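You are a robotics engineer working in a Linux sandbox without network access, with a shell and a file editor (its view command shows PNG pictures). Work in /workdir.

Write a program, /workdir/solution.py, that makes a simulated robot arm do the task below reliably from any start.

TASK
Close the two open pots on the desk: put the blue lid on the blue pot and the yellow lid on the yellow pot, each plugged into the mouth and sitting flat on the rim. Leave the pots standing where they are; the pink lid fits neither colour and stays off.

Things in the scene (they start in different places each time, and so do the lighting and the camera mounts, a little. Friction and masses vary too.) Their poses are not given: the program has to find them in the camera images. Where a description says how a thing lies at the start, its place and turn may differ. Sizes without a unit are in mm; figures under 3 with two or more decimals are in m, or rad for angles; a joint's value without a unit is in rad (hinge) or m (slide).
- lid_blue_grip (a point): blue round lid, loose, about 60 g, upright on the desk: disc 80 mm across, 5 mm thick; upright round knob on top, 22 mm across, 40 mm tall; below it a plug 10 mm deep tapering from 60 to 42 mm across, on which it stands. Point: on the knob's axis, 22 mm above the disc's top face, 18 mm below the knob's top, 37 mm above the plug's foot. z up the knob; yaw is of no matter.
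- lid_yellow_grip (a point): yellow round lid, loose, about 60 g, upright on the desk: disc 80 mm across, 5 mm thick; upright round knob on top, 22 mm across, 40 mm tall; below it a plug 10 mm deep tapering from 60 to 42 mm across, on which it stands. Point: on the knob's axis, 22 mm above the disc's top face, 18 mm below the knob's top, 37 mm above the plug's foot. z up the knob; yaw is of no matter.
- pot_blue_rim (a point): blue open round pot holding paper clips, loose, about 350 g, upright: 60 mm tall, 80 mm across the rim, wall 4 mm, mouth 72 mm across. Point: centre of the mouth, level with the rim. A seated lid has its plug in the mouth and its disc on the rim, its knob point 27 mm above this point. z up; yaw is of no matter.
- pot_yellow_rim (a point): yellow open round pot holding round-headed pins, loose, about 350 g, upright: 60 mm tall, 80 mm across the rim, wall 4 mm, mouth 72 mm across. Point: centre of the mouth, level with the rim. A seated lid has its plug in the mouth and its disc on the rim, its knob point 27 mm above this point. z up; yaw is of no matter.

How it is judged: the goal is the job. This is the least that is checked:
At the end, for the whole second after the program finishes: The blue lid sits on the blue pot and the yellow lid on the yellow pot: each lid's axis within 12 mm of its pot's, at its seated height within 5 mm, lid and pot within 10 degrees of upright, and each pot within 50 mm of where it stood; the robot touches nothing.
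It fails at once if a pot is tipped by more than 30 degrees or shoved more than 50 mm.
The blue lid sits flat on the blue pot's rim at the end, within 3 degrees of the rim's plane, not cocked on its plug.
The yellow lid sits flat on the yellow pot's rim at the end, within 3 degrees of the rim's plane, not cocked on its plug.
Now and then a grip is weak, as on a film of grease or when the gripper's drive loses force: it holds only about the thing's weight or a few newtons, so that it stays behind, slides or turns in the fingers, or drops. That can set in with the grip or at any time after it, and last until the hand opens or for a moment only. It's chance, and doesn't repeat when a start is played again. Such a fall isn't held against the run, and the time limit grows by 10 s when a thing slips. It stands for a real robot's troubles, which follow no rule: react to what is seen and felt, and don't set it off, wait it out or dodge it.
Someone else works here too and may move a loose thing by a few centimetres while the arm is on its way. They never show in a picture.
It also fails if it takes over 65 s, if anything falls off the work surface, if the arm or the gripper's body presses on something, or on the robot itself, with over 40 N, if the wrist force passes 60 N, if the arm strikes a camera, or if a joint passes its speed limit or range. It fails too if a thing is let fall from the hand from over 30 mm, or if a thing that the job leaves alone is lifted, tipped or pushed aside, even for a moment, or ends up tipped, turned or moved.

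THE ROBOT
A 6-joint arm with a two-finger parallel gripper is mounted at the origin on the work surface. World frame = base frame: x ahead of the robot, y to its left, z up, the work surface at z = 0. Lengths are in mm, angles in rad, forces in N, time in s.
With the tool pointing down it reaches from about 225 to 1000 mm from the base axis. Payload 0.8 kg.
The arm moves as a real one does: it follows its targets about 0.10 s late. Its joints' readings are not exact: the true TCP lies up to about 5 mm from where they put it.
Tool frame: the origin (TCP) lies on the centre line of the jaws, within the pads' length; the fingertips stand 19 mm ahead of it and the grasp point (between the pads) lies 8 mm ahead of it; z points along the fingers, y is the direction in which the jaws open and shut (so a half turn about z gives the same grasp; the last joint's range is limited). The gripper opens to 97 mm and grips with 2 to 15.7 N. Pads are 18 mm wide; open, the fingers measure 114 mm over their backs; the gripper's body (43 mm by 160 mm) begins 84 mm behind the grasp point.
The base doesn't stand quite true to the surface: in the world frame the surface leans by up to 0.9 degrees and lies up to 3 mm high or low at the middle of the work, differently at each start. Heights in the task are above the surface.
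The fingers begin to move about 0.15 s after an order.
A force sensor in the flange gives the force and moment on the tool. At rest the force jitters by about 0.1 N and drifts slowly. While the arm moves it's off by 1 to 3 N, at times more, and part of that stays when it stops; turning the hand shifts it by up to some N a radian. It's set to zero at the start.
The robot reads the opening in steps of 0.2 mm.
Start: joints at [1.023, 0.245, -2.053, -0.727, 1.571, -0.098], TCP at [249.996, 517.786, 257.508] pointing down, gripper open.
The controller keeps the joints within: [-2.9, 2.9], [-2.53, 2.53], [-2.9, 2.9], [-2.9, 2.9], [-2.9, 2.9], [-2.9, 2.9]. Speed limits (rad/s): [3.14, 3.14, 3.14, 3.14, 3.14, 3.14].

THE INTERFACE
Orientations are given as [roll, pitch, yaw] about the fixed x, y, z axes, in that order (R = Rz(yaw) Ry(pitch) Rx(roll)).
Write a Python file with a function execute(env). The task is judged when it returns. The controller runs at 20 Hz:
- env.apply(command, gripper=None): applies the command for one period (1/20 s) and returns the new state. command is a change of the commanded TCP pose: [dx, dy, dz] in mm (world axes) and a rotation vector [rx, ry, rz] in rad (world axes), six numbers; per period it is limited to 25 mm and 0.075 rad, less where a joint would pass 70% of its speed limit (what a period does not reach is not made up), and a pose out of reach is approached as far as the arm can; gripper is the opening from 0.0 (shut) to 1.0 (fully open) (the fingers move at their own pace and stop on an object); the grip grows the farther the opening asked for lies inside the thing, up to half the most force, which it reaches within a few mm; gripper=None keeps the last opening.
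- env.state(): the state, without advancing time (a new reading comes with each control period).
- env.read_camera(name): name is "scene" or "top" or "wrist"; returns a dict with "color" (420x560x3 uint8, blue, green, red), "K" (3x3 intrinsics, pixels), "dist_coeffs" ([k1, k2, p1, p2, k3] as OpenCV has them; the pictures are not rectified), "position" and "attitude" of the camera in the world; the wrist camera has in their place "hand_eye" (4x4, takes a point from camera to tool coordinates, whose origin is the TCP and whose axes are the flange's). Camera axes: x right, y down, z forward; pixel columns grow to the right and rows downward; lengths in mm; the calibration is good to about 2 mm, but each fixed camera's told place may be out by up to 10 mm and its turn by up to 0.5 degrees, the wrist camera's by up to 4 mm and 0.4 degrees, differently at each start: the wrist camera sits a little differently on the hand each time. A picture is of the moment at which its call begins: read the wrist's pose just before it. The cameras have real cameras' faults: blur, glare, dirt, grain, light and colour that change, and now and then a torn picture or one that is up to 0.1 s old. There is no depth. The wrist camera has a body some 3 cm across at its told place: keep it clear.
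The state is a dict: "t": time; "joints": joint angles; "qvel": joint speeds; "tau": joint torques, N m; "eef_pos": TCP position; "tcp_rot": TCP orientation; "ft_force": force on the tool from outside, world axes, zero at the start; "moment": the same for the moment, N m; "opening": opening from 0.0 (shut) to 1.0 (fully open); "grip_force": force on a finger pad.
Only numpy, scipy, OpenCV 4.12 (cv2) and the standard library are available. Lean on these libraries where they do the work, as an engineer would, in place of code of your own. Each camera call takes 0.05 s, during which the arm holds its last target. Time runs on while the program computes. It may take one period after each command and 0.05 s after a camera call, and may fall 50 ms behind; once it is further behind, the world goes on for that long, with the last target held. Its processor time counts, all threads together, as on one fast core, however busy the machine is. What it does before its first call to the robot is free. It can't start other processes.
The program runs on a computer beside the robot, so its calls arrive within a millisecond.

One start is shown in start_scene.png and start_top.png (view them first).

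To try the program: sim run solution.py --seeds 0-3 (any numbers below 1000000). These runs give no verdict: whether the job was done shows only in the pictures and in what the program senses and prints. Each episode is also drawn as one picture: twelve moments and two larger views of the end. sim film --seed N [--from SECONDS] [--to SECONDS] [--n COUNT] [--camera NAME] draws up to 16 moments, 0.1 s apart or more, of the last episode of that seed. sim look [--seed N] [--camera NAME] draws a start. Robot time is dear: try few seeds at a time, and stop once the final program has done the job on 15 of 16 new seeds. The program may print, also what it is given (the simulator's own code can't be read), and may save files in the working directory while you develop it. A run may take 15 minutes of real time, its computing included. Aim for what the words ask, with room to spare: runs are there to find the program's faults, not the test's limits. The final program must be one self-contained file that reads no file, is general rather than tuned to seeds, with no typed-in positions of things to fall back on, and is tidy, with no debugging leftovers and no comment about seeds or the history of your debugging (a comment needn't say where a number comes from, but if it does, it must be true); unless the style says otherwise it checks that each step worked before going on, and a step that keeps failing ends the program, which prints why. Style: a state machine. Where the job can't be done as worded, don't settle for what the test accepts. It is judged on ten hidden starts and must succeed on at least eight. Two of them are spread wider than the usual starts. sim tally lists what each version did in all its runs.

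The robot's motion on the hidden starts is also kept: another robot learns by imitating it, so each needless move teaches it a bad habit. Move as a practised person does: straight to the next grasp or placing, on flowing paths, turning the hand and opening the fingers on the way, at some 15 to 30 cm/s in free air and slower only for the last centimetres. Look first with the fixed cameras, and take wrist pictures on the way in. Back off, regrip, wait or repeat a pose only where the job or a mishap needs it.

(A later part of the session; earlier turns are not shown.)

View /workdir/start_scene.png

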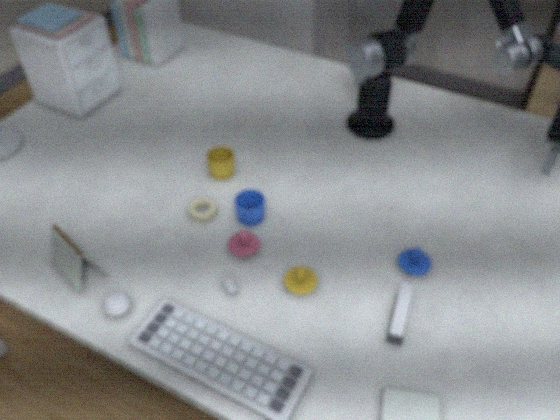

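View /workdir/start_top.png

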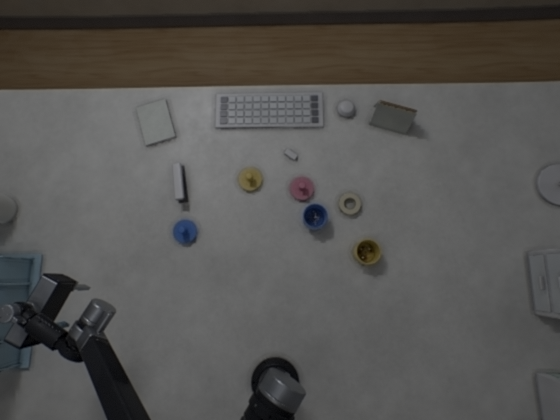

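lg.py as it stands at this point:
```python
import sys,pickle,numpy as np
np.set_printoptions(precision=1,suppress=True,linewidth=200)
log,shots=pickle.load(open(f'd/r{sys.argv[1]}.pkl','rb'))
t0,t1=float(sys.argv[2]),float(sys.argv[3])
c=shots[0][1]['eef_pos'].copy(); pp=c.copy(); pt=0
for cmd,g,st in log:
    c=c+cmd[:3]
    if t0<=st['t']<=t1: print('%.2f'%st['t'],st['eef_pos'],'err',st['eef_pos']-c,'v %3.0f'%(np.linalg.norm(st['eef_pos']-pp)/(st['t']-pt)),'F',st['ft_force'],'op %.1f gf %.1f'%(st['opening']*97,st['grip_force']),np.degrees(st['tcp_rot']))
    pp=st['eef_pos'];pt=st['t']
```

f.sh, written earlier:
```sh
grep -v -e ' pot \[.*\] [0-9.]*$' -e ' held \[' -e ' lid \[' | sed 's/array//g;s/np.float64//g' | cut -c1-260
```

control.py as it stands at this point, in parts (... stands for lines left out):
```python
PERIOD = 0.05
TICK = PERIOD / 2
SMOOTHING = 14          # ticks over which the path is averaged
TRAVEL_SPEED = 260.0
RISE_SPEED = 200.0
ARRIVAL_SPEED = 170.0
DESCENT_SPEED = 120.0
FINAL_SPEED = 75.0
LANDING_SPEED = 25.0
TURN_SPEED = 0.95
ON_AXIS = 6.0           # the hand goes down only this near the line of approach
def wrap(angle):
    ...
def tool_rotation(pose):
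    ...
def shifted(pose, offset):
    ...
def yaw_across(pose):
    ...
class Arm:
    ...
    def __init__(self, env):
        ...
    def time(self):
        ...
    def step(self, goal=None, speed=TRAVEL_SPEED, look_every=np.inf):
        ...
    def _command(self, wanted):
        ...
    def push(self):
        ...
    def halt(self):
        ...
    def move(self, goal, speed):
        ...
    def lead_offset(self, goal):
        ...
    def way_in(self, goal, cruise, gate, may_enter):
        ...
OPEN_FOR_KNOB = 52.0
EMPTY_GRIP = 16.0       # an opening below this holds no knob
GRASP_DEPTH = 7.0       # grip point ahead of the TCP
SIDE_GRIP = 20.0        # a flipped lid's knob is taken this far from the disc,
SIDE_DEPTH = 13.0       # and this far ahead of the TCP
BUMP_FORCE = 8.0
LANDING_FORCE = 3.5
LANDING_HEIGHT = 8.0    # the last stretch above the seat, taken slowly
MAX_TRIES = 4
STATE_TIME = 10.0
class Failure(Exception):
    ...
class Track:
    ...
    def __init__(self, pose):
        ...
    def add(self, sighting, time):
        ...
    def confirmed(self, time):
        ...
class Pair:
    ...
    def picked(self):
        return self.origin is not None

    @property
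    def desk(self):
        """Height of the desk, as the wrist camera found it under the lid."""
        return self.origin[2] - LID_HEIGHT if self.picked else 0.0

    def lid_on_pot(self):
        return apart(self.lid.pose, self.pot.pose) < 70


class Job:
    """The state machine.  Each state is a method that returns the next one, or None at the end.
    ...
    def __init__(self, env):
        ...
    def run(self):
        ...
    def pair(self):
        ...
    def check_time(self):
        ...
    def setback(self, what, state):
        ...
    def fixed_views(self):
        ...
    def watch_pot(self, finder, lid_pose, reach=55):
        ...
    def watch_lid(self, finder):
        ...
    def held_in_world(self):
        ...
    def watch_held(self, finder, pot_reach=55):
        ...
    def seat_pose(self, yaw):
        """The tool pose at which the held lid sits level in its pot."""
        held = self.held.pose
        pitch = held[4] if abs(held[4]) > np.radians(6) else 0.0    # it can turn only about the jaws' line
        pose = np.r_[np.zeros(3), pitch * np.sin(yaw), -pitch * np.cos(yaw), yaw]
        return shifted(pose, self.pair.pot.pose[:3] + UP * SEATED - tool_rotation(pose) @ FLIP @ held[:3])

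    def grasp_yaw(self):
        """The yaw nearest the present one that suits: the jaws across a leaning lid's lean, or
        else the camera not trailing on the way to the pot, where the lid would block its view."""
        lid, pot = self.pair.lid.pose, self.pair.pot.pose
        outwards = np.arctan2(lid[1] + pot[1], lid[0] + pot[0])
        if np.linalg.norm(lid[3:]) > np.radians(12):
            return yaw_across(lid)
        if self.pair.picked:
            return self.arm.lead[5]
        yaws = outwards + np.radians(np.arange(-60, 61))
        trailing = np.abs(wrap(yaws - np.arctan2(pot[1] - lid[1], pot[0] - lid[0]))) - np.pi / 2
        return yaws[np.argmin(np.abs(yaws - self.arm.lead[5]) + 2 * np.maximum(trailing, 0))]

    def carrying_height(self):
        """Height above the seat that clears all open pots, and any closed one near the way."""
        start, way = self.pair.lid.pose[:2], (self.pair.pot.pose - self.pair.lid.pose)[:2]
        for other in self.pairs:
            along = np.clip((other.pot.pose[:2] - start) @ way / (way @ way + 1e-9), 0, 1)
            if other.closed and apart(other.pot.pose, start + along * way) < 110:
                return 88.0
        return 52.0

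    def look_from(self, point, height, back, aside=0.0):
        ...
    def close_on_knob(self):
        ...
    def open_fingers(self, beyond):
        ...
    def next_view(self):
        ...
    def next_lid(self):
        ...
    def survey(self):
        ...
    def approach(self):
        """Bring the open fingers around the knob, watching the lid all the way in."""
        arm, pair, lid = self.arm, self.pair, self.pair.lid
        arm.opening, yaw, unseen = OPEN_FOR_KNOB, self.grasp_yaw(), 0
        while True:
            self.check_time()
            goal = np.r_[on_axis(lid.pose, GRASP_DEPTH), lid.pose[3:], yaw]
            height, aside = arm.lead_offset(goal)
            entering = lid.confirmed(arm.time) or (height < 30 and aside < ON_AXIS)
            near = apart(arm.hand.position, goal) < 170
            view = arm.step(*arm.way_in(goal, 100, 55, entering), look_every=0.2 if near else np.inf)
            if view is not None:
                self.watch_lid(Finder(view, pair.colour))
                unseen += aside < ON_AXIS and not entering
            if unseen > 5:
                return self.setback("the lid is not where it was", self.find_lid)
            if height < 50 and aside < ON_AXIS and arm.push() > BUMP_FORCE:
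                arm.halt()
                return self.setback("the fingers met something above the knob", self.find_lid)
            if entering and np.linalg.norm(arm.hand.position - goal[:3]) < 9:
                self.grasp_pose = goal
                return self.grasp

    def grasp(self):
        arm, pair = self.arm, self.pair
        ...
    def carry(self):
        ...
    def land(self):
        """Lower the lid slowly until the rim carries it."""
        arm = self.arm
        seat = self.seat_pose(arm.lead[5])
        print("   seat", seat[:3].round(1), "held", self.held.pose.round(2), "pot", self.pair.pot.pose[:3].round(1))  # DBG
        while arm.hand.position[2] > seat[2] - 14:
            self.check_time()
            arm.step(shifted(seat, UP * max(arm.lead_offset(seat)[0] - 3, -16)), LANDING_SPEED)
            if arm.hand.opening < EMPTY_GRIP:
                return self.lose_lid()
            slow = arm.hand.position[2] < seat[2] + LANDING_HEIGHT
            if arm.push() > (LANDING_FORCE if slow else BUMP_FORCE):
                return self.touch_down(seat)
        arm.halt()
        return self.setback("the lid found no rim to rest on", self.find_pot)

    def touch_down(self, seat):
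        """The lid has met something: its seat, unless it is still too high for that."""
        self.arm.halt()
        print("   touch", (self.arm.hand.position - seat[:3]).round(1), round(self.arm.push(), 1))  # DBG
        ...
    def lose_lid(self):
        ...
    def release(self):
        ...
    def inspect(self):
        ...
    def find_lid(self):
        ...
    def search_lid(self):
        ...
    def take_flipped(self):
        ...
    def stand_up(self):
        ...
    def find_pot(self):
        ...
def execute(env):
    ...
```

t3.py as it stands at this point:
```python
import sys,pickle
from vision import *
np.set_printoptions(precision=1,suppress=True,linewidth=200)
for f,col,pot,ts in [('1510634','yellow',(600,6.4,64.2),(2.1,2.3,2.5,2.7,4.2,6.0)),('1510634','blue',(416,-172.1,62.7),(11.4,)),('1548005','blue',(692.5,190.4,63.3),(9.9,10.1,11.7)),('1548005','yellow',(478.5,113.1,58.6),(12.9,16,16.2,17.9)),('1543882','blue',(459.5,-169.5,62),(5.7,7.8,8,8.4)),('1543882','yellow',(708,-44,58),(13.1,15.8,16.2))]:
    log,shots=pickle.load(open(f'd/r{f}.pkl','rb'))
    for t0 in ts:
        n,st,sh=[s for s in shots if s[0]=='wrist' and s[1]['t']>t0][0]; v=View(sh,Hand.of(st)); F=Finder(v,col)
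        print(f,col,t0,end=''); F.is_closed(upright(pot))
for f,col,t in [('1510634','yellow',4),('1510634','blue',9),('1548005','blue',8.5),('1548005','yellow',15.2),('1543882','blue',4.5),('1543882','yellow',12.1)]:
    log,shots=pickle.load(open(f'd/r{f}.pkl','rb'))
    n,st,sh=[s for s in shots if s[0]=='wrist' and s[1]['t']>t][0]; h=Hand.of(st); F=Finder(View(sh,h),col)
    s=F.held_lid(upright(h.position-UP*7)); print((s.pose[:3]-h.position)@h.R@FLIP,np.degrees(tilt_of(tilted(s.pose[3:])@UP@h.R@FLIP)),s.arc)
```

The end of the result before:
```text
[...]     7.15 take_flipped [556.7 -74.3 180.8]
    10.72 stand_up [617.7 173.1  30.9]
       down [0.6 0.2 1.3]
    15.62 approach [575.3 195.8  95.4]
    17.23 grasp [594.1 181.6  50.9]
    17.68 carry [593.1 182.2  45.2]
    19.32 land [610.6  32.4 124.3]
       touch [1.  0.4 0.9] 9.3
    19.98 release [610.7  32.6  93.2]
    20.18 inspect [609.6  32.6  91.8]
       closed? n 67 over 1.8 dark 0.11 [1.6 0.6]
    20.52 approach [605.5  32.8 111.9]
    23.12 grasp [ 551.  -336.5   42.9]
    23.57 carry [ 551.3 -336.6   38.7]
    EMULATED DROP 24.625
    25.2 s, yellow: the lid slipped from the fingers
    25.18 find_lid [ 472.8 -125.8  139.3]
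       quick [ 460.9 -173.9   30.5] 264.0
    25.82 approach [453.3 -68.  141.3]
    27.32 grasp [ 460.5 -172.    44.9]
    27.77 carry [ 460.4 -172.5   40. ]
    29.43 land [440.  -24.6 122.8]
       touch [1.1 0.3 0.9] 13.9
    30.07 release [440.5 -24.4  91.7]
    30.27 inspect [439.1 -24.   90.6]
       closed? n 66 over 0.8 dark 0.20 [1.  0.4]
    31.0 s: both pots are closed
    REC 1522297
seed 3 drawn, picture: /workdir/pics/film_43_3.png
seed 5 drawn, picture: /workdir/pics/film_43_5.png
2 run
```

```bash
cd /workdir; sim film --seed 5 --from 9.6 --to 17 --n 16; python3 lg.py 1532439 27.5 29 | cut -c1-90
```

View /workdir/pics/film_43_3.png

```text
picture: /workdir/pics/part_1_5.png
27.52 [521.6 -25.8 107.1] err [ -9.8   6.1 -18.8] v 149 F [-2.6 -3.3 -3.9] op 21.9 gf 7.8 
27.57 [523.4 -27.  115.2] err [-15.5  11.  -18.8] v 168 F [-1.6 -3.4 -3.3] op 21.9 gf 7.8 
27.67 [533.3 -33.4 129.8] err [-16.4  13.4  -9.4] v 187 F [-1.7 -4.5  0.2] op 21.9 gf 7.8 
27.72 [538.4 -37.7 133.2] err [-20.3  16.4  -7.9] v 149 F [-2.1 -4.3  0.7] op 21.9 gf 7.8 
27.77 [546.4 -44.1 137.4] err [-27.5  22.2  -4.9] v 222 F [-3.9 -5.  -0.4] op 21.9 gf 7.8 
27.87 [568.  -60.  144.5] err [-20.9  18.6   1. ] v 278 F [-1.1 -3.6 -0.2] op 24.6 gf 0.0 
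27.92 [576.2 -67.1 145.1] err [-22.8  19.8   0.7] v 217 F [-1.2 -2.3 -2.3] op 24.9 gf 0.0 
27.97 [586.4 -75.5 145.7] err [-27.7  23.6   0.1] v 266 F [-0.5 -4.1 -1. ] op 24.9 gf 0.0 
28.07 [608.3 -92.7 147.7] err [-20.1  18.1   0.9] v 279 F [-0.5 -3.8 -0.8] op 21.7 gf 0.0 
28.12 [616.2 -99.4 147.9] err [-21.2  18.6   0.3] v 208 F [-1.4 -5.1 -1.1] op 15.7 gf 0.0 
28.17 [ 625.8 -107.2  148.6] err [-19.4  17.1   0.4] v 246 F [-0.2 -4.6 -1.7] op 8.8 gf 0.
28.22 [ 635.1 -114.6  149.5] err [-16.4  14.8   0.8] v 239 F [-0.9 -4.4 -1.6] op 3.3 gf 0.
28.27 [ 643.  -120.9  150.2] err [-13.4  12.5   1.1] v 202 F [-2.3 -4.2 -0.8] op 1.2 gf 0.
28.32 [ 649.2 -125.9  150.7] err [-10.6  10.3   1.3] v 160 F [-0.9 -3.9 -1. ] op 4.4 gf 0.
28.37 [ 653.9 -129.7  151. ] err [-8.   8.1  1.4] v 121 F [-1.9 -3.6 -0.1] op 10.4 gf 0.0 
28.42 [ 657.4 -132.6  151.1] err [-5.7  6.2  1.5] v  91 F [-0.6 -3.7  0.1] op 17.3 gf 0.0 
28.47 [ 659.9 -134.7  151.2] err [-3.4  4.3  1.5] v  65 F [-1.7 -3.4 -1.1] op 24.6 gf 0.0 
28.52 [ 661.4 -136.   151.1] err [-2.   3.   1.5] v  40 F [-1.  -3.3 -0.4] op 31.9 gf 0.0 
28.57 [ 662.  -136.7  151. ] err [-1.3  2.3  1.3] v  19 F [-1.2 -3.7 -0.9] op 39.3 gf 0.0 
28.62 [ 662.3 -137.1  150.8] err [-1.1  1.9  1.1] v  10 F [-1.3 -3.6 -0.9] op 46.4 gf 0.0 
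28.67 [ 662.4 -137.4  150.7] err [-0.9  1.6  1. ] v   7 F [-1.5 -3.8 -0.6] op 50.1 gf 0.0 
28.72 [ 662.6 -137.6  150.6] err [-0.7  1.4  0.9] v   6 F [-1.6 -3.4 -0.8] op 51.4 gf 0.0 
28.77 [ 662.8 -137.9  150.6] err [-0.5  1.2  0.9] v   6 F [-1.4 -3.5 -0.3] op 51.8 gf 0.0 
28.87 [ 663.1 -138.2  150.5] err [-0.2  0.8 -0.9] v   4 F [-1.5 -3.3 -0.9] op 52.0 gf 0.0 
28.92 [ 663.  -138.3  150.5] err [ 0.2 -0.  -2.5] v   2 F [-1.6 -3.8 -1.1] op 52.0 gf 0.0 
28.97 [ 662.7 -138.2  150.3] err [ 1.1 -1.6 -4.5] v   8 F [-1.3 -4.2 -1. ] op 52.0 gf 0.0
```

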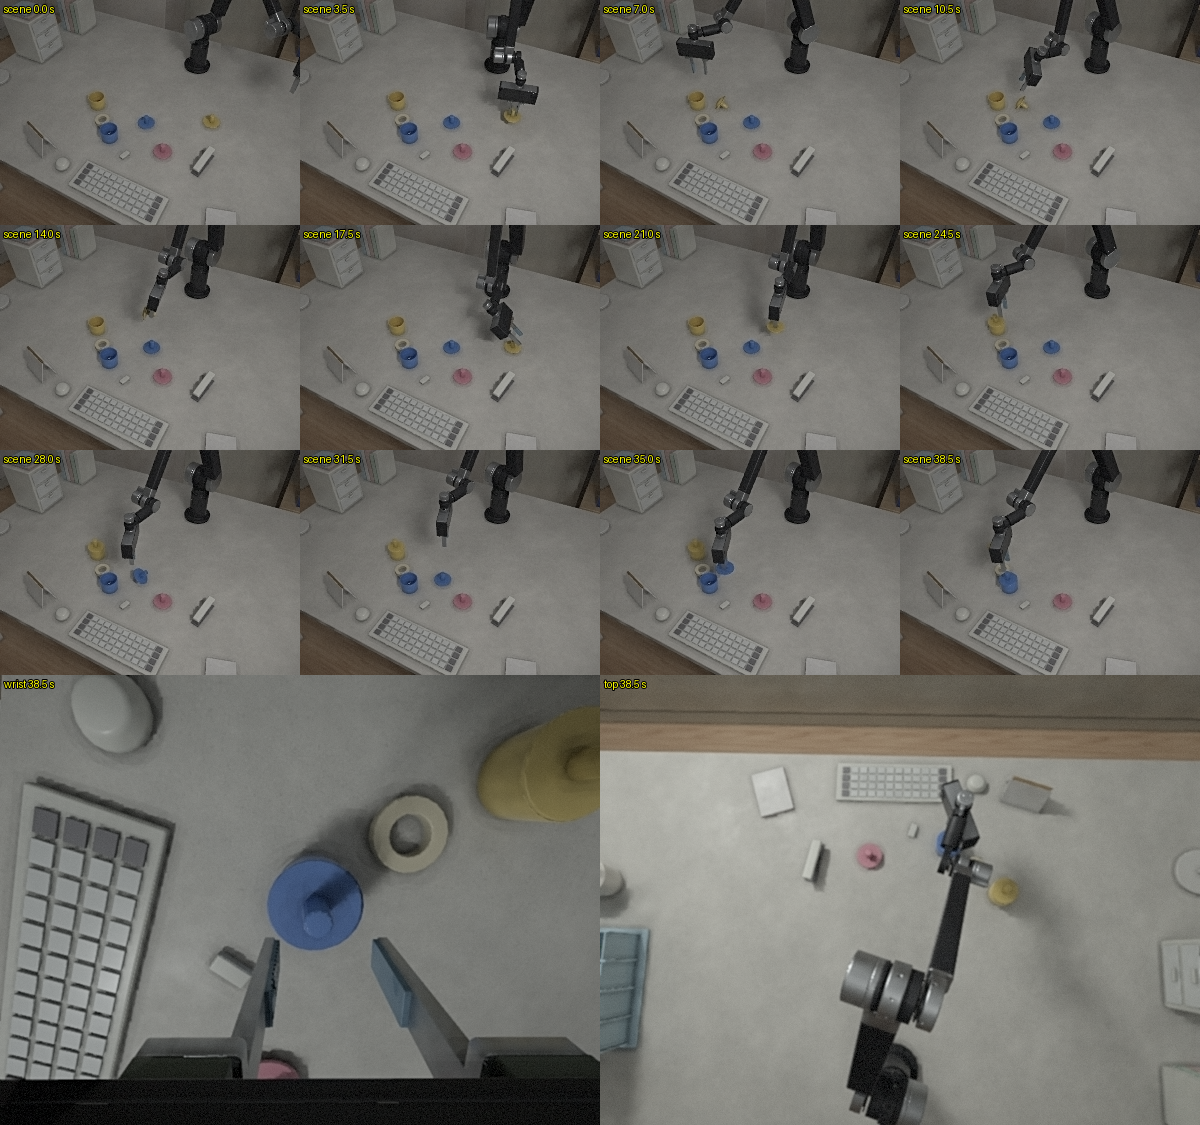

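```bash
cd /workdir; python3 - <<'E'
s=open('control.py').read()
s=s.replace('''        arm.halt()
        return self.setback("the lid found no rim''','''        arm.halt()
        # In a weak grip the knob slides up unfelt, and only the picture shows that the lid rests.
        seated = shifted(self.pair.pot.pose, UP * SEATED)
        seen = self.next_view().locate(LID_EDGE, seated, 8, ())
        print("   unfelt", seen.pose[:3] - seated[:3], seen.arc)  # DBG
        if seen.has_height and abs(seen.pose[2] - seated[2]) < 6:
            return self.release
        return self.setback("the lid found no rim''')
open('control.py','w').write(s)
E
cat > st.py <<'E'
import pickle,glob,numpy as np,sys
for f in sys.argv[1:]:
    log,shots=pickle.load(open(f'd/r{f}.pkl','rb'))
    S=[l[2] for l in log]; t=np.array([s['t'] for s in S]); p=np.array([s['eef_pos'] for s in S]); y=np.degrees([s['tcp_rot'][2] for s in S]); g=np.array([l[1] for l in log])
    v=np.linalg.norm(np.diff(p,axis=0),axis=1)/np.diff(t)
    k=np.where((g[1:]==0)&(g[:-1]>0))[0]
    print(f,'yaw at grasps',y[k].round(),'still %.1fs'%np.diff(t)[v<15].sum(),'path %.0f'%(v*np.diff(t)).sum(),'vmax %.0f'%v.max(),'T',t[-1])
    print('   ',' '.join('%d'%(x/10) for x in np.interp(np.arange(0,t[-1],.2),t[1:],v)))
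E
python3 st.py 1570828 1529962 1540374 1576076 1556483 1526977 1529497 1548305
(cat vision.py control.py hook.py rec.py; echo "DROP_AT=(95,65)") > drop.py; sim run drop.py --seeds 3,4 > d/o.txt 2>&1; sh f.sh < d/o.txt | uniq | cut -c1-150
```

```text
1570828 yaw at grasps [ 64. -34.] still 1.5s path 1709 vmax 272 T 13.35
    0 0 15 25 26 26 26 25 25 26 23 19 14 13 10 7 6 3 0 0 3 13 15 15 26 27 23 15 9 7 4 3 2 0 2 14 14 11 15 14 14 12 13 13 12 13 12 9 6 3 0 0 2 15 16 16 21 15 6 8 6 3 2 0 2 14 15
1529962 yaw at grasps [64. 64. 49.] still 2.2s path 1947 vmax 274 T 15.8
    0 0 15 25 26 26 26 26 25 25 26 27 22 16 16 13 8 8 4 0 0 2 13 15 9 2 0 3 13 9 8 8 6 1 0 0 8 18 16 21 26 22 13 7 7 6 2 1 0 8 18 15 25 25 26 26 23 17 15 11 8 6 1 0 0 10 20 17 23 20 11 7 6 4 2 0 0 11 15
1540374 yaw at grasps [-10. -10.] still 1.4s path 2114 vmax 272 T 14.25
    0 0 15 25 26 26 26 26 21 17 16 12 9 6 2 0 0 10 20 18 25 26 27 26 26 26 26 25 26 26 22 14 8 7 5 2 1 4 5 16 14 23 26 26 26 21 17 14 9 7 4 0 0 3 15 15 16 26 22 22 22 17 10 5 5 6 2 1 0 8 19 10
1576076 yaw at grasps [8. 8.] still 1.4s path 1849 vmax 276 T 13.25
    0 0 15 25 26 25 25 26 26 25 26 23 17 16 14 10 8 4 0 0 7 18 16 22 25 19 10 6 6 4 2 1 0 8 18 14 22 19 17 13 10 7 1 0 0 14 20 22 16 24 26 26 26 25 26 24 18 16 10 7 7 3 1 0 8 18 10
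1556483 yaw at grasps [-18. -18.] still 1.5s path 1913 vmax 276 T 13.35
    0 0 14 25 26 26 25 25 26 27 25 18 16 12 8 6 1 0 0 5 19 18 22 26 26 26 26 23 23 19 13 6 7 6 3 1 4 5 16 15 23 26 25 19 17 14 10 8 5 0 0 0 14 21 18 27 27 24 15 9 7 4 3 0 1 14 15
1526977 yaw at grasps [ 29. -43. -43.] still 2.2s path 1865 vmax 275 T 15.95
    0 0 15 25 25 22 20 15 13 11 8 6 4 0 0 3 13 15 16 25 23 26 26 23 17 9 7 7 3 2 0 2 13 14 8 10 10 10 11 15 14 11 9 4 0 0 2 16 16 7 0 0 2 13 9 9 8 5 0 0 0 14 21 22 17 25 26 22 22 16 12 9 6 6 4 2 0 2 13 15
1529497 yaw at grasps [ 20. -31.] still 1.5s path 1664 vmax 275 T 12.65
    0 0 15 25 21 21 17 13 12 9 7 5 1 0 0 13 21 17 25 23 22 18 9 6 6 5 2 2 1 2 13 15 21 26 26 27 20 16 15 11 8 5 0 0 0 14 21 19 26 26 26 22 22 17 8 7 6 4 2 1 0 8 19 10
1548305 yaw at grasps [ -4. -37.] still 1.4s path 2134 vmax 276 T 14.25
    0 0 15 25 25 25 26 26 22 17 16 12 9 7 1 0 0 13 21 18 26 26 26 25 26 26 26 21 12 7 6 5 2 1 3 5 16 15 23 25 25 25 25 26 26 20 16 14 10 7 3 0 0 2 15 16 16 26 22 26 27 23 16 7 10 6 3 1 0 8 18 10
seed 3: ran (30.71 s, 1.86 s of it while the program computed)
  peaks (forces smoothed over 0.04 s; joint_speed as a share of its limit): {'wrist_N': 18.01, 'joint_speed': 0.27}; upsets: ['lid_blue was moved 25 m
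  printed:
    0.00 survey [249.8 517.4 256.7]
    [('yellow', ([391., 214.]), ([ 534., -334.])), ('blue', ([536., -56.]), ([ 684., -165.]))]
    0.00 approach [249.8 517.4 256.7]
    2.60 grasp [393.9 222.2  47.6]
    3.05 carry [393.3 221.8  42.6]
    EMULATED DROP 5.65
    6.2 s, yellow: the lid slipped from the fingers
    6.20 find_lid [ 537.1 -326.1  130.8]
    6.20 search_lid [ 537.1 -326.1  130.8]
       closed? n 90 over 9.3 dark 0.03 [-1.8  2. ]
         guess [ 533. -321.   86.] [3. 0.] 336.0 316.0 2.4 10.5 False
         guess [ 533. -321.   87.] [4. 0.] 336.0 316.0 3.9 10.4 False
         guess [ 533. -321.   86.] [ 4. -0.] 340.0 316.0 3.5 10.5 False
         guess [ 534. -318.   86.] [-3.  1.] 332.0 324.0 13.7 11.0 False
         guess [ 533. -321.   86.] [4. 1.] 340.0 316.0 4.5 10.4 False
         guess [ 533. -321.   86.] [4. 0.] 336.0 316.0 3.6 10.5 False
         guess [ 533. -321.   87.] [ 4. -0.] 340.0 316.0 3.8 10.5 False
         guess [ 533. -321.   86.] [3. 0.] 316.0 336.0 2.9 10.5 False
         guess [ 533. -321.   86.] [4. 0.] 316.0 336.0 3.1 10.5 False
         guess [ 533. -321.   86.] [4. 0.] 312.0 336.0 3.0 10.5 False
         guess [ 533. -321.   86.] [4. 0.] 312.0 336.0 2.9 10.5 False
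         guess [ 533. -321.   86.] [4. 0.] 312.0 336.0 3.0 10.5 False
         guess [ 533. -321.   86.] [4. 0.] 316.0 336.0 3.0 10.5 False
         guess [ 533. -321.   86.] [4. 0.] 320.0 336.0 2.9 10.5 False
         guess [ 533. -321.   86.] [4. 0.] 316.0 336.0 2.9 10.5 False
    8.40 approach [ 500.9 -448.6  178.4]
    11.01 grasp [ 533.2 -319.5  100.7]
    11.46 find_pot [ 533.4 -319.9   94.1]
    13.01 carry [ 455.7 -350.   183.4]
    14.01 land [ 536.4 -325.2  124.1]
       touch [ 1.5 -0.2  0.3] 10.8
    14.76 release [ 536.9 -325.5   92.3]
    14.96 inspect [ 535.8 -324.7   90.9]
       closed? n 65 over 6.1 dark 0.06 [ 1.8 -0.6]
       closed? n 75 over 3.2 dark 0.00 [ 1.9 -0.6]
    15.46 approach [ 532.6 -322.4  137.5]
    17.71 grasp [525.9 -27.9  49.1]
    18.16 carry [526.1 -27.9  43.6]
    EMULATED DROP 19.5083
    20.0 s, blue: the lid slipped from the fingers
    20.01 find_lid [ 685.1 -156.9  129.1]
    20.01 search_lid [ 685.1 -156.9  129.1]
       closed? n 90 over 5.9 dark 0.01 [5.7 2.3]
         guess [ 718. -142.   45.] [-18.  34.] 160.0 32.0 9.7 22.7 False
         guess [ 691. -157.   90.] [0. 1.] 288.0 312.0 7.7 5.9 False
         guess [ 689. -156.   89.] [-2. -4.] 288.0 312.0 5.2 5.7 False
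         guess [ 690. -157.   89.] [ 0. -3.] 288.0 316.0 5.3 5.7 False
    22.26 approach [ 649.7 -279.7  179.4]
    24.81 grasp [ 691.3 -157.7  105.1]
    25.26 find_pot [ 691.  -157.5   97.2]
    26.86 carry [ 604.2 -180.7  184.9]
    27.96 land [ 689.8 -160.5  122.8]
       touch [1.2 0.  0.3] 6.2
    28.51 release [ 690.1 -160.5   97.1]
    28.71 inspect [ 689.4 -160.3   96. ]
       closed? n 67 over 3.4 dark 0.10 [ 2.2 -0.4]
    29.4 s: both pots are closed
    REC 1532439
seed 4: ran (17.0 s)
  peaks (forces smoothed over 0.04 s; joint_speed as a share of its limit): {'wrist_N': 21.77, 'joint_speed': 0.23}
  printed:
    0.00 survey [249.7 517.4 256.7]
    [('blue', ([ 428., -308.]), ([470., 229.])), ('yellow', ([ 597., -125.]), ([673., 228.]))]
    0.00 approach [249.7 517.4 256.7]
    4.55 grasp [ 439.9 -316.    50.2]
    5.00 carry [ 440.1 -316.3   47. ]
    EMULATED DROP 7.5
    8.1 s, blue: the lid slipped from the fingers
    8.05 find_lid [472.  224.  133.2]
    8.05 search_lid [472.  224.  133.2]
       closed? n 90 over 4.7 dark 0.00 [-1.4 -3.3]
    9.10 approach [435.5 171.1 183.2]
    11.60 grasp [ 612.1 -128.3   49.7]
    12.05 carry [ 609.5 -127.4   44.9]
    EMULATED DROP 14.0
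    14.5 s, yellow: the lid slipped from the fingers
    14.50 find_lid [681.4 231.8 128.4]
    14.50 search_lid [681.4 231.8 128.4]
       closed? n 90 over 4.9 dark 0.00 [ 0.9 -0.7]
    15.7 s: both pots are closed
    REC 1534018
seed 3 drawn, picture: /workdir/pics/film_45_3.png
seed 4 drawn, picture: /workdir/pics/film_45_4.png
2 run
```

```bash
cd /workdir; python3 - <<'E'
s=open('control.py').read()
a=s.index('    def grasp_yaw('); b=s.index('    def carrying_height(')
s=s[:a]+'''    def grasp_yaw(self):
        """The yaw for the next grasp: with the jaws across a leaning lid's lean, or else one near
        the present yaw that also suits the lids still to come."""
        lid, present = self.pair.lid.pose, self.arm.lead[5]
        if np.linalg.norm(lid[3:]) > np.radians(12):
            return yaw_across(lid)
        if self.pair.picked:
            return present
        yaws = np.radians(np.arange(-120, 121))
        cost = np.abs(yaws - present)
        for pair in self.pairs:
            if not pair.closed:
                cost += (4 if pair is self.pair else 1.5) * pair.awkwardness(yaws)
        return yaws[np.argmin(cost)]

'''+s[b:]
s=s.replace('''    def lid_on_pot(self):''','''    def awkwardness(self, yaws):
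        """How far each yaw is from keeping the camera on the outer side of the hand, and from
        not trailing on the way to the pot, where the lid would block its view."""
        (x, y), (dx, dy) = (self.pot.pose + self.lid.pose)[:2], (self.pot.pose - self.lid.pose)[:2]
        inward = np.abs(yaws - np.arctan2(y, x)) - np.radians(60)
        trailing = np.abs(wrap(yaws - np.arctan2(dy, dx))) - np.radians(125)
        return 2 * np.maximum(inward, 0) + np.maximum(trailing, 0)

    def lid_on_pot(self):''')
open('control.py','w').write(s)
E
cat > hook2.py <<'E'


# development only: scripted mishaps
_step = Arm.step
_run = Job.run
def run(self):
    Arm.job = self; Arm.done = set(); Arm.until = -1
    _run(self)
def shift(track, d):
    track.pose = track.pose + upright(d)
    for i in range(len(track.poses)): track.poses[i] = track.poses[i] + upright(d)
def step(self, *a, **k):
    job = Arm.job; keep = self.opening
    if job.pairs and not all(p.closed for p in job.pairs):
        pair = job.pair; i = [p is pair for p in job.pairs].index(True); fwd = self.hand.R[:, 0] * [1, 1, 0]
        if ('l', i) not in Arm.done and keep > 0 and np.linalg.norm(self.hand.position - pair.lid.pose[:3]) < (100, 70)[i]:
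            Arm.done.add(('l', i)); shift(pair.lid, (np.cross(UP, fwd), fwd)[i] * 30); print("EMULATED LID SHIFT", self.time)
        if ('p', i) not in Arm.done and keep == 0 and apart(self.hand.position, pair.pot.pose) < (45, 90)[i]:
            Arm.done.add(('p', i)); shift(pair.pot, (fwd, np.cross(UP, fwd))[i] * 32); print("EMULATED POT SHIFT", self.time)
        if ('s', i) not in Arm.done and keep == 0 and self.hand.position[2] > 75:
            Arm.done.add(('s', i)); Arm.until = self.time + (0.04, 0.09)[i]; print("EMULATED SLIDE", self.time)
    if self.time < Arm.until and keep == 0: self.opening = 22.6
    r = _step(self, *a, **k)
    self.opening = keep
    return r
Arm.step = step; Job.run = run
E
cat vision.py control.py hook2.py rec.py > drop.py; sim run drop.py --seeds 6,7 > d/o.txt 2>&1; cut -c1-130 d/o.txt | head -150;  sh f.sh < d/o.txt | tail -40
```

```text
seed 6: ran (21.2 s)
  peaks (forces smoothed over 0.04 s; joint_speed as a share of its limit): {'wrist_N': 14.65, 'joint_speed': 0.22}
  printed:
    0.00 survey [249.7 517.4 256.7]
    [('blue', array([688., 180.]), array([ 542., -133.])), ('yellow', array([ 603., -301.]), array([401., 279.]))]
    0.00 approach [249.7 517.4 256.7]
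       1.95 lid [569. 269. 176.] [697.6 181.3  40. ] [0. 0.] 360.0
       2.15 lid [610. 239. 167.] [696.5 181.2  40.3] [0. 0.] 360.0
       2.35 lid [649. 212. 157.] [695.7 181.1  40.4] [0. 0.] 360.0
       2.55 lid [676. 195. 142.] [695.  181.   40.8] [0. 0.] 360.0
    EMULATED LID SHIFT 2.65
       2.75 lid [690. 186. 116.] [694.5 180.8  41.1] [0. 0.] 344.0
       2.95 lid [694. 185.  97.] [694.2 180.7  41.3] [0. 0.] 296.0
       3.15 lid [693. 199.  97.] [694.4 180.6  41.4] [0. 0.] 304.0
       3.35 lid [693. 197.  97.] [694.4 180.6  41.4] [0. 0.] 308.0
       3.55 lid [698. 185.  95.] [694.1 180.6  41.3] [0. 0.] 276.0
       3.75 lid [696. 182.  73.] [693.8 180.5  38.2] [0. 0.] 260.0
       3.95 lid [695. 181.  57.] [694.1 180.7  42.2] [0. 0.] 240.0
    3.95 grasp [694.8 181.3  56.9]
    4.45 carry [694.5 181.   49.2]
       4.50 held [-0.4 -1.5 -6.7] [0.5 0.2] 252.0 False gf 7.8
       4.70 held [-0.4 -1.8 -6.8] [0.8 0.2] 256.0 False gf 7.8
       4.90 held [-0.3 -1.6 -6.9] [0.5 0.5] 256.0 False gf 7.8
    EMULATED SLIDE 4.9
       5.10 held [-0.5 -1.7 -6.6] [0.8 0.1] 252.0 False gf 7.8
       5.50 held [ -0.1  -1.7 -14.3] [ 0.7 -0.3] 252.0 False gf 7.8
       5.80 held [ -0.3  -1.4 -14.5] [ 0.3 -0.4] 256.0 False gf 7.8
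       5.80 pot [623.  35. 147.] [ 542.6 -133.6   64.3] 184.0
       6.00 held [ -0.4  -1.5 -14.3] [ 0.3 -0.7] 252.0 True gf 7.8
       6.00 pot [601. -11. 148.] [ 543.3 -131.3   67.3] 204.0
       6.20 held [ -0.2  -1.6 -14.3] [ 0.6 -0.5] 256.0 True gf 7.8
       6.20 pot [578. -57. 151.] [ 542.2 -132.3   65.8] 164.0
       6.40 held [ -0.   -1.6 -15. ] [0.7 0.4] 240.0 True gf 7.8
       6.40 pot [559. -98. 155.] [ 542.  -132.1   65.8] 104.0
    EMULATED POT SHIFT 6.4
       6.60 held [ -0.7  -1.5 -14. ] [ 0.5 -1.2] 244.0 True gf 7.8
       6.60 pot [ 547. -124.  154.] [ 543.7 -130.5   65.8] 0.0
       6.80 held [ -0.4  -1.6 -14. ] [ 0.6 -0.9] 256.0 True gf 7.8
       6.80 pot [ 550. -129.  151.] [ 546.7 -131.5   65.8] 0.0
       7.00 held [ -0.3  -1.6 -13.9] [ 0.6 -0.9] 256.0 True gf 7.8
       7.00 pot [ 569. -127.  150.] [ 559.7 -124.5   65.8] 0.0
       7.20 held [ -0.2  -1.7 -13.9] [ 0.8 -0.6] 248.0 True gf 7.8
       7.20 pot [ 575. -125.  138.] [ 540.7 -131.5   65.8] 0.0
    7.20 land [ 574.8 -125.3  138.3]
       seat [ 573.7 -124.8  107.1] held [-2.600e-01 -1.660e+00 -1.431e+01  1.000e-02 -1.000e-02] pot [ 573.7 -126.5   65.8]
       touch [1.9 0.1 9.3] 9.4
    7.5 s, blue: the lid met something above its seat
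    7.55 find_pot [ 575.6 -124.8  116.5]
       8.80 held [ -0.7  -1.6 -13.5] [ 0.6 -0.2] 220.0 False gf 7.8
       8.80 pot [ 491. -140.  190.] [ 542.3 -131.5   65.6] 284.0
       9.00 held [ -0.5  -1.7 -13.5] [0.7 0. ] 212.0 True gf 7.8
       9.00 pot [ 491. -141.  190.] [ 542.3 -131.5   65.6] 284.0
    9.00 carry [ 490.6 -140.8  190.1]
       9.20 held [ -0.6  -1.6 -13.5] [ 0.6 -0. ] 224.0 True gf 7.8
       9.20 pot [ 491. -141.  190.] [ 542.3 -131.5   65.6] 280.0
       9.40 held [ -1.1  -1.4 -13.5] [ 0.2 -0.7] 244.0 True gf 7.8
       9.40 pot [ 506. -139.  180.] [ 542.1 -131.7   65.2] 240.0
       9.60 held [ -0.9  -1.6 -13.7] [ 0.6 -0.3] 236.0 True gf 7.8
       9.60 pot [ 530. -133.  163.] [ 542.  -131.8   65.6] 164.0
       9.80 held [ -1.   -1.7 -13.5] [ 0.8 -0.6] 220.0 True gf 7.8
       9.80 pot [ 541. -130.  147.] [ 542.1 -131.7   65.6] 88.0
    9.95 land [ 544.  -130.6  136.9]
       seat [ 542.  -130.   106.9] held [-2.600e-01 -1.630e+00 -1.431e+01  1.000e-02 -1.000e-02] pot [ 542.1 -131.7   65.6]
       touch [ 1.5 -0.  -0.4] 12.3
    10.65 release [ 543.6 -130.1  106.5]
    10.85 inspect [ 542.  -129.5  105.2]
       closed? n 69 over 1.6 dark 0.01 [1.8 0.2]
    11.20 approach [ 537.8 -128.   125.3]
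       11.60 lid [ 553. -157.  174.] [ 607.1 -305.6   39.6] [0. 0.] 352.0
       11.80 lid [ 570. -204.  166.] [ 606.3 -305.1   39.9] [0. 0.] 360.0
       12.00 lid [ 586. -249.  157.] [ 605.6 -304.7   40.4] [0. 0.] 360.0
       12.20 lid [ 597. -279.  143.] [ 604.9 -304.5   40.6] [0. 0.] 344.0
       12.40 lid [ 604. -296.  116.] [ 604.6 -304.3   40.9] [0. 0.] 332.0
    EMULATED LID SHIFT 12.5
       12.60 lid [ 605. -303.   89.] [ 604.3 -304.3   41.2] [0. 0.] 288.0
       12.80 lid [ 605. -304.   80.] [ 604.2 -304.2   41.4] [0. 0.] 268.0
       13.00 lid [ 610. -306.   91.] [ 604.2 -304.2   41.3] [0. 0.] 280.0
       13.20 lid [ 612. -306.  101.] [ 604.3 -304.3   41.3] [0. 0.] 300.0
       13.40 lid [ 609. -304.   89.] [ 604.2 -304.3   41.3] [0. 0.] 280.0
       13.60 lid [ 606. -302.   66.] [ 604.2 -304.2   41.7] [0. 0.] 236.0
    13.75 grasp [ 605.  -303.    55.4]
    14.20 carry [ 604.7 -303.9   49.1]
       14.25 held [-0.5 -1.7 -7.1] [0.4 0.2] 256.0 False gf 7.8
       14.45 held [-0.6 -1.6 -7.2] [0.3 0.1] 256.0 False gf 7.8
       14.65 held [-0.5 -1.7 -7.7] [0.4 0.6] 256.0 False gf 7.8
    EMULATED SLIDE 14.65
       14.85 held [-0.8 -1.5 -7.8] [0.1 0.2] 256.0 False gf 7.8
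       15.25 held [ -1.2  -1.3 -17.7] [0.4 0.8] 248.0 False gf 7.8
       15.65 held [ -1.1  -1.3 -18. ] [0.2 1.2] 248.0 False gf 7.8
       16.05 held [ -1.1  -1.1 -18. ] [-0.1  1.3] 244.0 False gf 7.8
       16.45 held [ -1.1  -1.5 -17.8] [0.7 1.1] 248.0 False gf 7.8
       16.80 held [ -1.2  -1.5 -17.5] [0.7 0.8] 244.0 False gf 7.8
       16.80 pot [462. 105. 192.] [405.3 279.4  66.8] 356.0
       17.00 held [ -1.1  -1.4 -17.5] [0.5 0.8] 244.0 False gf 7.8
       17.00 pot [446. 154. 194.] [406.2 279.1  67.2] 360.0
       17.20 held [ -1.1  -1.4 -17.4] [0.6 0.8] 224.0 True gf 7.8
       17.20 pot [427. 200. 193.] [406.5 279.5  66.7] 308.0
    EMULATED POT SHIFT 17.2
       17.40 held [ -1.3  -1.6 -17.1] [0.8 0.3] 248.0 True gf 7.8
       17.40 pot [415. 239. 197.] [407.1 279.1  67.4] 208.0
       17.60 held [ -1.4  -1.8 -17.2] [1.1 0.3] 224.0 True gf 7.8
       17.60 pot [408. 269. 192.] [407.3 279.1  67.2] 156.0
       17.80 held [ -1.8  -0.9 -17.2] [-0.4 -0.3] 212.0 True gf 7.8
       17.80 pot [405. 292. 178.] [407.4 279.2  67.2] 112.0
       18.00 held [ -2.   -0.5 -17.3] [-1.2 -0.4] 208.0 True gf 7.8
       18.00 pot [408. 295. 164.] [407.4 279.1  67.2] 96.0
       18.20 held [ -2.   -1.2 -16.9] [ 0.  -0.9] 228.0 True gf 7.8
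       18.20 pot [408. 285. 149.] [407.3 279.3  67.2] 68.0
    18.30 land [408.1 282.6 140.5]
       seat [408.2 280.8 111.7] held [-1.130e+00 -1.470e+00 -1.747e+01  1.000e-02  1.000e-02] pot [407.4 279.1  67.2]
       touch [ 1.3  0.9 -0.1] 13.9
    19.00 release [409.5 281.7 111.6]
    19.20 inspect [408.1 280.9 110.3]
       closed? n 71 over 1.6 dark 0.00 [1.2 1.4]
    19.9 s: both pots are closed
    REC 1558005
seed 7: ran (21.95 s)
  peaks (forces smoothed over 0.04 s; joint_speed as a share of its limit): {'wrist_N': 11.72, 'joint_speed': 0.29}
  printed:
    0.00 survey [249.8 517.4 256.7]
    [('blue', array([501., 307.]), array([636., 164.])), ('yellow', array([432., -47.]), array([ 462., -201.]))]
    0.00 approach [249.8 517.4 256.7]
       1.05 lid [382. 408. 201.] [510.  311.2  42.2] [0. 0.] 360.0
       1.25 lid [419. 377. 184.] [509.2 311.1  42.4] [0. 0.] 360.0
       1.45 lid [453. 346. 166.] [508.3 310.9  42.4] [0. 0.] 360.0
       1.65 pot [484. 327. 148.] [644.1 157.2  60. ] 152.0
       1.65 lid [484. 327. 148.] [507.6 310.6  42.5] [0. 0.] 352.0
    EMULATED LID SHIFT 1.75
       1.85 pot [500. 317. 122.] [643.5 156.2  60. ] 136.0
       1.85 lid [500. 317. 122.] [507.2 310.5  42.7] [0. 0.] 344.0
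       2.05 pot [504. 315. 102.] [643.4 154.8  60. ] 76.0
       2.05 lid [504. 315. 102.] [507.1 310.5  42.9] [0. 0.] 300.0
       2.25 pot [497. 326.  99.] [633.2 197.2  60. ] 60.0
       2.25 lid [497. 326.  99.] [507.2 310.5  43.1] [0. 0.] 304.0
       2.45 pot [494. 325.  98.] [632.9 197.1  60. ] 52.0
       2.45 lid [494. 325.  98.] [507.3 310.4  43.1] [0. 0.] 304.0
       2.65 pot [502. 314.  98.] [632.8 197.5  60. ] 60.0
       2.65 lid [502. 314.  98.] [507.  310.5  43. ] [0. 0.] 308.0
       2.85 pot [507. 311.  81.] [633.8 197.2  60. ] 56.0
       2.85 lid [507. 311.  81.] [506.9 310.4  43.1] [0. 0.] 268.0
       3.05 pot [507. 311.  64.] [630.7 212.4  60. ] 44.0
       3.05 lid [507. 311.  64.] [506.8 310.4  43.4] [0. 0.] 244.0
    3.15 grasp [507.1 310.8  56.6]
    3.60 carry [507.5 311.1  51. ]
       3.65 held [-1.2  0.7 -6.7] [ 0.2 -0.6] 252.0 False gf 7.9
       3.65 pot [508. 311.  51.] [625.5 211.2  66.1] 0.0
       3.85 held [-1.2  0.7 -6.7] [ 0.2 -0.6] 252.0 False gf 7.8
       3.85 pot [506. 310.  55.] [627.5 211.2  66.1] 0.0
    EMULATED SLIDE 4.0
       4.05 held [-1.2  0.6 -6.7] [ 0.2 -0.6] 252.0 False gf 7.9
    0.00 survey [249.8 517.4 256.7]
    [('blue', ([501., 307.]), ([636., 164.])), ('yellow', ([432., -47.]), ([ 462., -201.]))]
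    0.00 approach [249.8 517.4 256.7]
    EMULATED LID SHIFT 1.75
    3.15 grasp [507.1 310.8  56.6]
    3.60 carry [507.5 311.1  51. ]
    EMULATED SLIDE 4.0
    4.3 s, blue: the lid slipped from the fingers
    4.35 find_lid [516.  299.9 138.4]
       quick [492.  324.4  42.1] 360.0
    5.00 approach [554.9 257.1 148.8]
    6.40 grasp [493.1 325.5  58.4]
    6.90 carry [493.1 325.4  50.7]
    EMULATED POT SHIFT 8.35
    9.15 land [665.  185.2 130.1]
       touch [2.6 1.1 9.7] 12.7
    9.5 s, blue: the lid met something above its seat
    9.50 find_pot [665.9 186.5 110.4]
    11.00 carry [601.9 127.  192.2]
    11.95 land [640.2 163.6 129.4]
       touch [1.5 0.6 0.2] 10.5
    12.65 release [640.6 163.9  99.8]
    12.85 inspect [639.2 163.7  98.1]
       closed? n 66 over 1.8 dark 0.04 [1.8 0.9]
    13.20 approach [635.1 163.  118.1]
    EMULATED LID SHIFT 14.95
    16.20 grasp [437.8 -46.4  52.6]
    16.65 carry [436.9 -47.   45.6]
    EMULATED SLIDE 17.1
    EMULATED POT SHIFT 17.7
    19.10 land [ 468.8 -200.4  134.1]
       touch [0.7 0.2 0.4] 4.5
    19.75 release [ 467.5 -200.   101.3]
    19.95 inspect [ 466.8 -199.6   99.9]
       closed? n 66 over 3.5 dark 0.00 [1.3 0.4]
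    20.6 s: both pots are closed
    REC 1471122
seed 6 drawn, picture: /workdir/pics/film_47_6.png
seed 7 drawn, picture: /workdir/pics/film_47_7.png
2 run
```

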